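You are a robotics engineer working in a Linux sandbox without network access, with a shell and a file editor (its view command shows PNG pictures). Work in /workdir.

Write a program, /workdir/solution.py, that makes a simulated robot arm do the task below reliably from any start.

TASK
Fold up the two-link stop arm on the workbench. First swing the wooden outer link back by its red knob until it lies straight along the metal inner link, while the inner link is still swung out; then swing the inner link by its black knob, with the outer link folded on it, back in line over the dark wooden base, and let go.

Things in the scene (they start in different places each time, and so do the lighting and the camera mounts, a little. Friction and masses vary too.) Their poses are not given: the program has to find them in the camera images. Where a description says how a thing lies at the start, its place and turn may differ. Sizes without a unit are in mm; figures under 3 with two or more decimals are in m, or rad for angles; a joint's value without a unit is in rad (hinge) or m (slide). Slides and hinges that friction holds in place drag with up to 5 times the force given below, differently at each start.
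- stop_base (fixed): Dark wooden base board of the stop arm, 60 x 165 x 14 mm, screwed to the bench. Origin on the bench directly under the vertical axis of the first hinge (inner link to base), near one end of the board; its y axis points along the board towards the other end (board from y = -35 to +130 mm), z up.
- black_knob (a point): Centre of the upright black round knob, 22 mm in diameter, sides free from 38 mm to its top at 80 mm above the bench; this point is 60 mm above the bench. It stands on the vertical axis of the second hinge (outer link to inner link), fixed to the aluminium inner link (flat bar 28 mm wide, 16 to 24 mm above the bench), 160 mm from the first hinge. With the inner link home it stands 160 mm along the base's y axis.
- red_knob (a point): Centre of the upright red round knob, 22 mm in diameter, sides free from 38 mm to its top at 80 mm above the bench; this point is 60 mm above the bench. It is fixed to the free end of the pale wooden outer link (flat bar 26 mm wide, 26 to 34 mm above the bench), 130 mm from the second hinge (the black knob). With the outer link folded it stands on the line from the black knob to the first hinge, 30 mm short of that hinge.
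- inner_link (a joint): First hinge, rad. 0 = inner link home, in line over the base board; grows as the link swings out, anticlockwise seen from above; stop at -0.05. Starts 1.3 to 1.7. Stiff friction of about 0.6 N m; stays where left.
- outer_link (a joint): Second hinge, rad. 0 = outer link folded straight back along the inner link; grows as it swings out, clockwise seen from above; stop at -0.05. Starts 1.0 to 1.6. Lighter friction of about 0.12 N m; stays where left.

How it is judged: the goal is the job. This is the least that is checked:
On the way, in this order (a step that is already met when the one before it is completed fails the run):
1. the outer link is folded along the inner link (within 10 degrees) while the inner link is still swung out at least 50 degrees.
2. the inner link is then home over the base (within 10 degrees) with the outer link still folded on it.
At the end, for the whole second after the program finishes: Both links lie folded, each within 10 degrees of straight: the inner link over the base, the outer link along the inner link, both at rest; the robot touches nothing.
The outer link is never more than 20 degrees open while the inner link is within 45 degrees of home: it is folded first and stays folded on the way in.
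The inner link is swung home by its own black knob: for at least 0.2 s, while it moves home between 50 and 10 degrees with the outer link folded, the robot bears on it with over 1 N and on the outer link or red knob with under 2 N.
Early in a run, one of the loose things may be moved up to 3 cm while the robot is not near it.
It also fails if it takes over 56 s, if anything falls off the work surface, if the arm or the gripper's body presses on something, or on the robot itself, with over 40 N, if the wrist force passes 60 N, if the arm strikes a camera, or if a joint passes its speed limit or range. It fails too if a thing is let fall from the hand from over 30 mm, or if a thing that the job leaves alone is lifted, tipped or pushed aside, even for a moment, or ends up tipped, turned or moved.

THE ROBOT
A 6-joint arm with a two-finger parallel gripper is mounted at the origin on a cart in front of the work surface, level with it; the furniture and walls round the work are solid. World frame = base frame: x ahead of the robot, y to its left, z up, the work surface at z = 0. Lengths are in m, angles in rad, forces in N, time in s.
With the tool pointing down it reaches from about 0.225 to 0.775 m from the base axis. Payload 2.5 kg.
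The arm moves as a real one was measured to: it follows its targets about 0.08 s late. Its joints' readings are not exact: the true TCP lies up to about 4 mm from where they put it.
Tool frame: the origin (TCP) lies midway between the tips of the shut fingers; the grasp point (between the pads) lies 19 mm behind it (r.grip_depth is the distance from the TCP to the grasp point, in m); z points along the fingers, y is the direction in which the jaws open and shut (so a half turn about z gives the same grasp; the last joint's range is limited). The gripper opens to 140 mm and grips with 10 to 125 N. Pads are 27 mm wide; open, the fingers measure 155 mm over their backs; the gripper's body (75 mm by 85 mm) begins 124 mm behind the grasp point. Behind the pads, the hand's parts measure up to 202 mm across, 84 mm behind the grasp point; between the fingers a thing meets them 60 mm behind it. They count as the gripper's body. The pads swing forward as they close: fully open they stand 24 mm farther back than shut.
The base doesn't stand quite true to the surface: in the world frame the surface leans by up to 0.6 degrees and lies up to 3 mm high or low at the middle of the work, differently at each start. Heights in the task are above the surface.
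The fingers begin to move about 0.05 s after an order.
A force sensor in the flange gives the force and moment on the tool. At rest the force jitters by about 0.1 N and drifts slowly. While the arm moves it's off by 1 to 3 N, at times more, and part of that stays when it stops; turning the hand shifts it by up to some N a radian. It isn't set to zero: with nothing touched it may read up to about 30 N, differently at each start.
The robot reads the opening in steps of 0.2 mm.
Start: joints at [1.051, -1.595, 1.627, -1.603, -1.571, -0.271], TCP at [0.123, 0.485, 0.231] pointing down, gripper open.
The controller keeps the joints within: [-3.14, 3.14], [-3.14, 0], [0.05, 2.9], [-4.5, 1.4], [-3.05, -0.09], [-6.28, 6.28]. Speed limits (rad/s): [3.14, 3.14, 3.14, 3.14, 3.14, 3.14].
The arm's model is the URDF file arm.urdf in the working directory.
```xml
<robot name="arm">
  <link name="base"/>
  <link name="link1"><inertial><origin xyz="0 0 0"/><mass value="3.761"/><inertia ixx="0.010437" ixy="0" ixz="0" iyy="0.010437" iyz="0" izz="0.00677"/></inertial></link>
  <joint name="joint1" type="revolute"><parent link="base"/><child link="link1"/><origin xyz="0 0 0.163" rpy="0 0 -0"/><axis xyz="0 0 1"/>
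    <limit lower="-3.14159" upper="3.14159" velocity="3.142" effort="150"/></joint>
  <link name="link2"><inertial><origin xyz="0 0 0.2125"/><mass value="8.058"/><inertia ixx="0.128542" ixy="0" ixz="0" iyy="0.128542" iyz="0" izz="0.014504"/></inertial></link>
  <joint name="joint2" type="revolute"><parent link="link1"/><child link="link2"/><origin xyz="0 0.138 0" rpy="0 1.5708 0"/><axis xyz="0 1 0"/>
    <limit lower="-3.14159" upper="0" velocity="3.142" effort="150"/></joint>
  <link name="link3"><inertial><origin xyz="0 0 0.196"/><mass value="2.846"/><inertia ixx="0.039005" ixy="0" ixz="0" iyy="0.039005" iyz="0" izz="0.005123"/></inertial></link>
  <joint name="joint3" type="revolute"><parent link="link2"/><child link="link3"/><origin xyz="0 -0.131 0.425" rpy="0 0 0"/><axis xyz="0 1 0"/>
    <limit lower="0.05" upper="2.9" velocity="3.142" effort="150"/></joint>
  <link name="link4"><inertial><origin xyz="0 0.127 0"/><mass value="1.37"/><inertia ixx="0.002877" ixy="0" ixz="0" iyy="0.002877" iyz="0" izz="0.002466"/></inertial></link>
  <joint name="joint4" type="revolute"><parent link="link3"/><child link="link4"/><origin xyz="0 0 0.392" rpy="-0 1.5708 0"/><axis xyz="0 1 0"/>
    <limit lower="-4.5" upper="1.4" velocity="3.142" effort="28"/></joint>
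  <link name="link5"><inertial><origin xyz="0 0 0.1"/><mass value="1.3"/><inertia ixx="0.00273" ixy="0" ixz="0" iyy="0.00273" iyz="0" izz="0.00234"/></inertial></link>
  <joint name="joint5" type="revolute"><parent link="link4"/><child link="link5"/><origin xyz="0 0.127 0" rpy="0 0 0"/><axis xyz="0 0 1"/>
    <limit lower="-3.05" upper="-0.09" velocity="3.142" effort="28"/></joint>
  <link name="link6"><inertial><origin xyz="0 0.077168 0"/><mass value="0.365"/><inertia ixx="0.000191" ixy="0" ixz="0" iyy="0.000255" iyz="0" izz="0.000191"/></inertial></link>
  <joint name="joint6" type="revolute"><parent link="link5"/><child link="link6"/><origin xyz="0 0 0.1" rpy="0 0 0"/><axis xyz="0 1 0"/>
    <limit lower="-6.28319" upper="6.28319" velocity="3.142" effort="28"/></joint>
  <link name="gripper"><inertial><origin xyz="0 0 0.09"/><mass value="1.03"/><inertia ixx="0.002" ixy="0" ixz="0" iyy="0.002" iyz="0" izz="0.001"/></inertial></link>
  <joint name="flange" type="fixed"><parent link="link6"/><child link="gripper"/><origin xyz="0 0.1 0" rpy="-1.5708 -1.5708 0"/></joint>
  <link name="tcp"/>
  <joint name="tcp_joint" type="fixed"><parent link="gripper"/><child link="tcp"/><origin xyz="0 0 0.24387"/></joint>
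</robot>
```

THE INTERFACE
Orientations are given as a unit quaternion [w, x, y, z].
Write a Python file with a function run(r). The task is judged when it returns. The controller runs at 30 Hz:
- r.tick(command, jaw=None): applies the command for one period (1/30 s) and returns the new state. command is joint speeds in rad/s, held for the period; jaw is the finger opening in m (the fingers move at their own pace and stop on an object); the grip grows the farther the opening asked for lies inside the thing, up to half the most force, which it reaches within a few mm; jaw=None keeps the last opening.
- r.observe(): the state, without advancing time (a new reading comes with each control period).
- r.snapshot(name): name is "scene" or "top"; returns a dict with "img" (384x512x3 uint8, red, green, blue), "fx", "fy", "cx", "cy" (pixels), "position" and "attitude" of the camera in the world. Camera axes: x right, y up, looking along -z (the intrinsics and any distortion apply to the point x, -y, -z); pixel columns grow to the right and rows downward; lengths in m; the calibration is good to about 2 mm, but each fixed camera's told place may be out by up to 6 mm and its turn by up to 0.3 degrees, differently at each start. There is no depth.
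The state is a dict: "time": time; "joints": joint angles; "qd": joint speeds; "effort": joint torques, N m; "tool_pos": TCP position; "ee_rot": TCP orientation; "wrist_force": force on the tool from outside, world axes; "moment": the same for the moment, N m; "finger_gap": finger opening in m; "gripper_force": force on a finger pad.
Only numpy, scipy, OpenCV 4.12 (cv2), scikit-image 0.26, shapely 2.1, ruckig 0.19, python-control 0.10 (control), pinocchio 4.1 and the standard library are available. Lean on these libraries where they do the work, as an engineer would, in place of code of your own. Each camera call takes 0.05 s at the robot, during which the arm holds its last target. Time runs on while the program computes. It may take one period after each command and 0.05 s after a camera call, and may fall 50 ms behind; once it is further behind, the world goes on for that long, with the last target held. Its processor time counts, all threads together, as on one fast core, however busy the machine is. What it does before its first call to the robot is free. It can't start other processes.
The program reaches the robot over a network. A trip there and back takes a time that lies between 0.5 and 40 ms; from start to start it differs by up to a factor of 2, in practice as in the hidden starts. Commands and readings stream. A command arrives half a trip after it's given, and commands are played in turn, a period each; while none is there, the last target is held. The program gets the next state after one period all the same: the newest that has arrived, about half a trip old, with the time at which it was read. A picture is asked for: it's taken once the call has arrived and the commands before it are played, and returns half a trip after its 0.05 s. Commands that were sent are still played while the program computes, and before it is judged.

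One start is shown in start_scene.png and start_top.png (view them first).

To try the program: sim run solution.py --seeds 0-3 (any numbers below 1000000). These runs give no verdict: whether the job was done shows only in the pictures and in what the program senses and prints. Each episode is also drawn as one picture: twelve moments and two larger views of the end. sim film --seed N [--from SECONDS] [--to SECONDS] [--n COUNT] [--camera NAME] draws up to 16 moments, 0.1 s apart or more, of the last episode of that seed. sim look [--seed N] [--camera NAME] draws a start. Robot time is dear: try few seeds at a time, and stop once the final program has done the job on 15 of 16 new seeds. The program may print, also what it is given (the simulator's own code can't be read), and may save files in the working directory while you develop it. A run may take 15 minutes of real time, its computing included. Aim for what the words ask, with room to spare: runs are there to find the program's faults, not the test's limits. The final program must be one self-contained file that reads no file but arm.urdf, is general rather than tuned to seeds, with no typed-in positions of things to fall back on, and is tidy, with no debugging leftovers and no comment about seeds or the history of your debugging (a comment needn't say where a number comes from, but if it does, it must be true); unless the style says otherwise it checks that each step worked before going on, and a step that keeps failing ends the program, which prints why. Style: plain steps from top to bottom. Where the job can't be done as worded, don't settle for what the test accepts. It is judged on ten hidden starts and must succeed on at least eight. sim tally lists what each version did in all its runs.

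View /workdir/start_scene.png

View /workdir/start_top.png

```bash
cd /workdir; ls -la; sim --help; nproc
```

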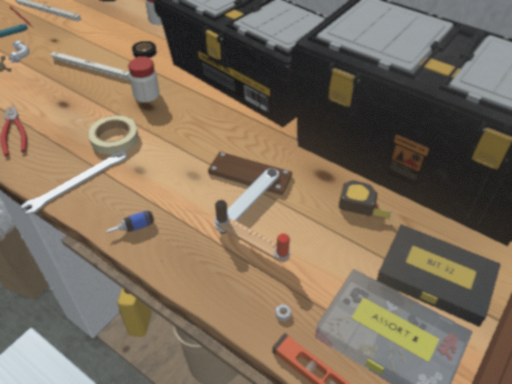

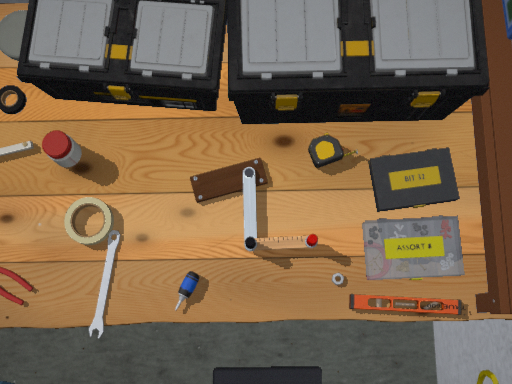

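```text
total 572
drwxr-xr-x  3 agent agent   4096 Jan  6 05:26 .
drwxr-xr-x 23 root  root    4096 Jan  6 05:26 ..
-rw-r--r--  1 agent agent   2854 Jan  1  1970 arm.urdf
drwxr-xr-x  2 agent agent   4096 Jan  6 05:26 pics
-rw-r--r--  1 agent agent 281792 Jan  1  1970 start_scene.png
-rw-r--r--  1 agent agent 286666 Jan  1  1970 start_top.png
usage: sim [-h] {run,look,film,tally} ...

positional arguments:
  {run,look,film,tally}

options:
  -h, --help            show this help message and exit
4
```

```bash
cd /workdir; sim run -h; sim look -h; sim film -h; for s in 1 2 3; do sim look --seed $s; done; ls pics; python3 -c "import cv2;print(cv2.__version__)"
```

```text
usage: sim run [-h] [--seeds SEEDS] [--film] program

positional arguments:
  program

options:
  -h, --help     show this help message and exit
  --seeds SEEDS
  --film
usage: sim look [-h] [--seed SEED] [--camera CAMERA]

options:
  -h, --help       show this help message and exit
  --seed SEED
  --camera CAMERA
usage: sim film [-h] [--seed SEED] [--from START] [--to STOP] [--n N]
                [--camera CAMERA]

options:
  -h, --help       show this help message and exit
  --seed SEED
  --from START
  --to STOP
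  --n N
  --camera CAMERA
picture: /workdir/pics/look_1.png
picture: /workdir/pics/look_2.png
picture: /workdir/pics/look_3.png
look_1.png
look_2.png
look_3.png
4.12.0
```

View /workdir/pics/look_1.png

View /workdir/pics/look_2.png

View /workdir/pics/look_3.png

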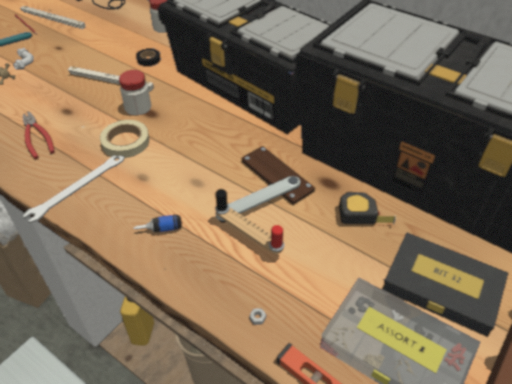

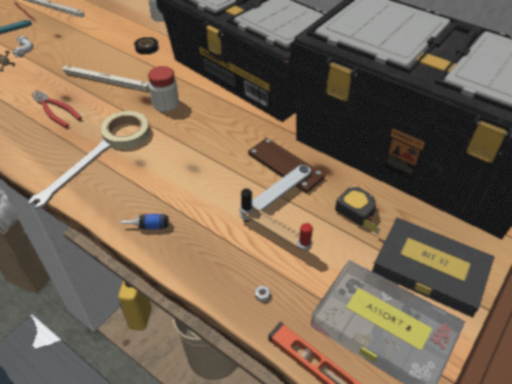

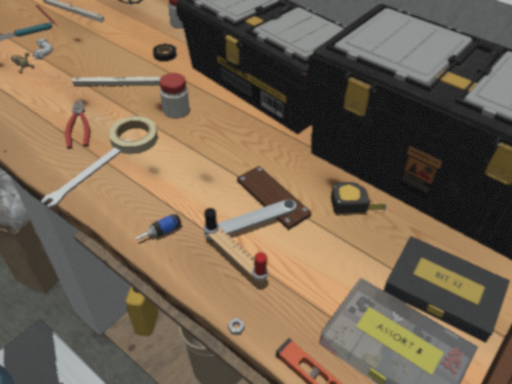

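```bash
cd /workdir; mkdir -p data; cat > capture.py <<'E'
import pickle, time, os
def run(r):
    s=r.observe()
    d={n:r.snapshot(n) for n in ("top","scene")}
    d["top2"]=r.snapshot("top")
    d["state"]=s
    k=len(os.listdir("data"))
    name="data/c_%d.pkl"%int(time.time()*1000)
    pickle.dump(d,open(name,"wb"))
    print(name,s, r.grip_depth)
    for n in ("top","scene"): print({k:v for k,v in d[n].items() if k!="img"})
E
sim run capture.py --seeds 0-5; ls data
```

```text
seed 0: ran (1.52 s)
  peaks (forces smoothed over 0.04 s; joint_speed as a share of its limit): {'wrist_N': 0.02, 'joint_speed': 0.0}
  printed:
    data/c_1799213295116.pkl {'time': 0.0, 'joints': array([ 1.050696, -1.5945  ,  1.6272  , -1.6035  , -1.5708  , -0.271308]), 'qd': array([ 0.00043805, -0.00037399, -0.0007093 , -0.00050546, -0.00057376,
           -0.00035628]), 'effort': array([ 3.86236741e-02, -2.27996959e+01, -2.36933974e+01, -2.67473057e+00,
           -1.74262771e-02,  1.61517624e-02]), 'tool_pos': array([0.12311834, 0.48461359, 0.23119886]), 'ee_rot': array([1.00116874e-06, 7.89377492e-01, 6.13908116e-01, 2.39663911e-06]), 'wrist_force': array([ 2.91262806,  5.3640797 , -8.9699067 ]), 'moment': array([ 0.13911919, -0.17457182, -0.05777249]), 'gripper_force': 0.0, 'finger_gap': 0.139932} 0.0188
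    {'fx': 625.3828668735823, 'fy': 625.3828668735823, 'cx': 251.35734963642327, 'cy': 196.70268529657972, 'position': array([0.32445645, 0.03161615, 1.36130103]), 'attitude': array([ 0.70487435,  0.06667047, -0.06425754, -0.70326252])}
    {'fx': 500.37799409462315, 'fy': 500.37799409462315, 'cx': 255.13182880264168, 'cy': 186.41989369435686, 'position': array([ 0.04272415, -0.377494  ,  0.72954571]), 'attitude': array([ 0.82517139,  0.33557081, -0.15612962, -0.42674108])}
seed 1: ran (1.52 s)
  peaks (forces smoothed over 0.04 s; joint_speed as a share of its limit): {'wrist_N': 0.02, 'joint_speed': 0.0}
  printed:
    data/c_1799213293825.pkl {'time': 0.0, 'joints': array([ 1.050696, -1.5945  ,  1.6272  , -1.6035  , -1.5708  , -0.271296]), 'qd': array([-2.44215098e-05,  1.23919676e-04, -9.41288453e-04,  4.51925230e-04,
            1.22113031e-03,  9.81738677e-04]), 'effort': array([-1.96664988e-01, -2.24507353e+01, -2.36960879e+01, -2.68639475e+00,
            1.95899216e-02,  3.76114413e-02]), 'tool_pos': array([0.12311834, 0.48461359, 0.23119886]), 'ee_rot': array([1.00115436e-06, 7.89381175e-01, 6.13903380e-01, 2.39664511e-06]), 'wrist_force': array([ 0.73415431, -5.2805664 , -2.31751306]), 'moment': array([-0.04630875,  0.02540573, -0.05092233]), 'gripper_force': 0.0, 'finger_gap': 0.139932} 0.0188
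    {'fx': 625.3828668735823, 'fy': 625.3828668735823, 'cx': 251.35734963642327, 'cy': 196.70268529657972, 'position': array([0.33521557, 0.02924416, 1.3557655 ]), 'attitude': array([-0.69841453, -0.05193064,  0.05603706,  0.71160397])}
    {'fx': 500.37799409462315, 'fy': 500.37799409462315, 'cx': 255.13182880264168, 'cy': 186.41989369435686, 'position': array([ 0.06484489, -0.35464093,  0.73582493]), 'attitude': array([ 0.82894433,  0.33342681, -0.16341868, -0.41829678])}
seed 2: ran (1.5 s)
  peaks (forces smoothed over 0.04 s; joint_speed as a share of its limit): {'wrist_N': 0.02, 'joint_speed': 0.0}
  printed:
    data/c_1799213294597.pkl {'time': 0.0, 'joints': array([ 1.050708, -1.5945  ,  1.6272  , -1.6035  , -1.5708  , -0.271296]), 'qd': array([-5.18817228e-04, -7.58508002e-04,  2.70561911e-04,  1.56723369e-03,
            8.55675814e-05, -4.76874503e-04]), 'effort': array([ 9.67491640e-02, -2.29805745e+01, -2.36890903e+01, -2.67137216e+00,
           -1.18372639e-02, -2.90671021e-02]), 'tool_pos': array([0.12311253, 0.48461506, 0.23119886]), 'ee_rot': array([1.00113998e-06, 7.89377492e-01, 6.13908116e-01, 2.39665112e-06]), 'wrist_force': array([-0.21986164, -1.87505833, -7.74213015]), 'moment': array([ 0.05598389,  0.11137113, -0.0265854 ]), 'gripper_force': 0.0, 'finger_gap': 0.139932} 0.0188
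    {'fx': 625.3828668735823, 'fy': 625.3828668735823, 'cx': 251.35734963642327, 'cy': 196.70268529657972, 'position': array([0.30783671, 0.01138655, 1.38182657]), 'attitude': array([-0.69337881, -0.06878968,  0.06006771,  0.71476267])}
    {'fx': 500.37799409462315, 'fy': 500.37799409462315, 'cx': 255.13182880264168, 'cy': 186.41989369435686, 'position': array([ 0.03663769, -0.37882927,  0.73331095]), 'attitude': array([ 0.83025533,  0.3323966 , -0.16454522, -0.41606906])}
seed 3: ran (1.5 s)
  peaks (forces smoothed over 0.04 s; joint_speed as a share of its limit): {'wrist_N': 0.02, 'joint_speed': 0.0}
  printed:
    data/c_1799213293969.pkl {'time': 0.0, 'joints': array([ 1.050696, -1.5945  ,  1.6272  , -1.6035  , -1.5708  , -0.271296]), 'qd': array([-5.40180166e-04,  4.35089330e-04, -6.18009495e-05,  1.02827206e-03,
           -7.77012407e-04, -5.85275841e-04]), 'effort': array([ 2.80165096e-01, -2.30649613e+01, -2.36958162e+01, -2.62478504e+00,
            2.44353613e-02, -5.78931501e-03]), 'tool_pos': array([0.12311834, 0.48461359, 0.23119886]), 'ee_rot': array([1.00115436e-06, 7.89381175e-01, 6.13903380e-01, 2.39664511e-06]), 'wrist_force': array([2.58259742, 0.1050092 , 0.46657119]), 'moment': array([-0.00599952, -0.0330356 , -0.01046227]), 'gripper_force': 0.0, 'finger_gap': 0.139932} 0.0188
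    {'fx': 625.3828668735823, 'fy': 625.3828668735823, 'cx': 251.35734963642327, 'cy': 196.70268529657972, 'position': array([0.31186521, 0.01659159, 1.37308167]), 'attitude': array([-0.69971739, -0.06525571,  0.06050493,  0.70885571])}
    {'fx': 500.37799409462315, 'fy': 500.37799409462315, 'cx': 255.13182880264168, 'cy': 186.41989369435686, 'position': array([ 0.04016954, -0.36417336,  0.73328542]), 'attitude': array([ 0.83934212,  0.33593726, -0.17087754, -0.39172928])}
seed 4: ran (1.52 s)
  peaks (forces smoothed over 0.04 s; joint_speed as a share of its limit): {'wrist_N': 0.02, 'joint_speed': 0.0}
  printed:
    data/c_1799213299136.pkl {'time': 0.0, 'joints': array([ 1.050696, -1.5945  ,  1.6272  , -1.6035  , -1.5708  , -0.271296]), 'qd': array([-5.07755063e-05,  2.91351339e-04, -2.95630171e-04, -4.05286839e-04,
           -4.39387686e-05,  2.49092343e-04]), 'effort': array([-1.48563562e-01, -2.25235308e+01, -2.37272948e+01, -2.67706362e+00,
           -5.23370170e-02, -2.20689905e-02]), 'tool_pos': array([0.12311834, 0.48461359, 0.23119886]), 'ee_rot': array([1.00115436e-06, 7.89381175e-01, 6.13903380e-01, 2.39664511e-06]), 'wrist_force': array([-6.55836839, -0.65350032, -1.92346955]), 'moment': array([ 0.00272724,  0.20410387, -0.0565868 ]), 'gripper_force': 0.0, 'finger_gap': 0.139932} 0.0188
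    {'fx': 625.3828668735823, 'fy': 625.3828668735823, 'cx': 251.35734963642327, 'cy': 196.70268529657972, 'position': array([0.33413152, 0.02909492, 1.35492213]), 'attitude': array([-0.69282717, -0.06127553,  0.06696499,  0.71536809])}
    {'fx': 500.37799409462315, 'fy': 500.37799409462315, 'cx': 255.13182880264168, 'cy': 186.41989369435686, 'position': array([ 0.05842722, -0.34990539,  0.75988633]), 'attitude': array([ 0.8333725 ,  0.3169943 , -0.16139262, -0.42303346])}
seed 5: ran (1.49 s)
  peaks (forces smoothed over 0.04 s; joint_speed as a share of its limit): {'wrist_N': 0.02, 'joint_speed': 0.0}
  printed:
    data/c_1799213299125.pkl {'time': 0.0, 'joints': array([ 1.050708, -1.5945  ,  1.6272  , -1.6035  , -1.5708  , -0.271308]), 'qd': array([-6.53808643e-05,  1.21686567e-03, -8.59193878e-04, -8.96630448e-04,
            1.00811075e-04, -4.78237704e-04]), 'effort': array([ 4.42669699e-02, -2.31061883e+01, -2.37373010e+01, -2.63589997e+00,
           -6.36256524e-02,  1.88134716e-02]), 'tool_pos': array([0.12311253, 0.48461506, 0.23119886]), 'ee_rot': array([1.00115436e-06, 7.89373808e-01, 6.13912853e-01, 2.39664511e-06]), 'wrist_force': array([ 1.13013827, -6.27381368, -1.26191832]), 'moment': array([-0.38393774, -0.12304592,  0.25277321]), 'gripper_force': 0.0, 'finger_gap': 0.139932} 0.0188
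    {'fx': 625.3828668735823, 'fy': 625.3828668735823, 'cx': 251.35734963642327, 'cy': 196.70268529657972, 'position': array([0.30086384, 0.01503354, 1.37980798]), 'attitude': array([-0.69661757, -0.07013824,  0.06582129,  0.71096564])}
    {'fx': 500.37799409462315, 'fy': 500.37799409462315, 'cx': 255.13182880264168, 'cy': 186.41989369435686, 'position': array([ 0.04963372, -0.35202407,  0.72629492]), 'attitude': array([ 0.81754299,  0.34613759, -0.17079965, -0.42736367])}
6 run
c_1799213293825.pkl
c_1799213293969.pkl
c_1799213294597.pkl
c_1799213295116.pkl
c_1799213299125.pkl
c_1799213299136.pkl
```

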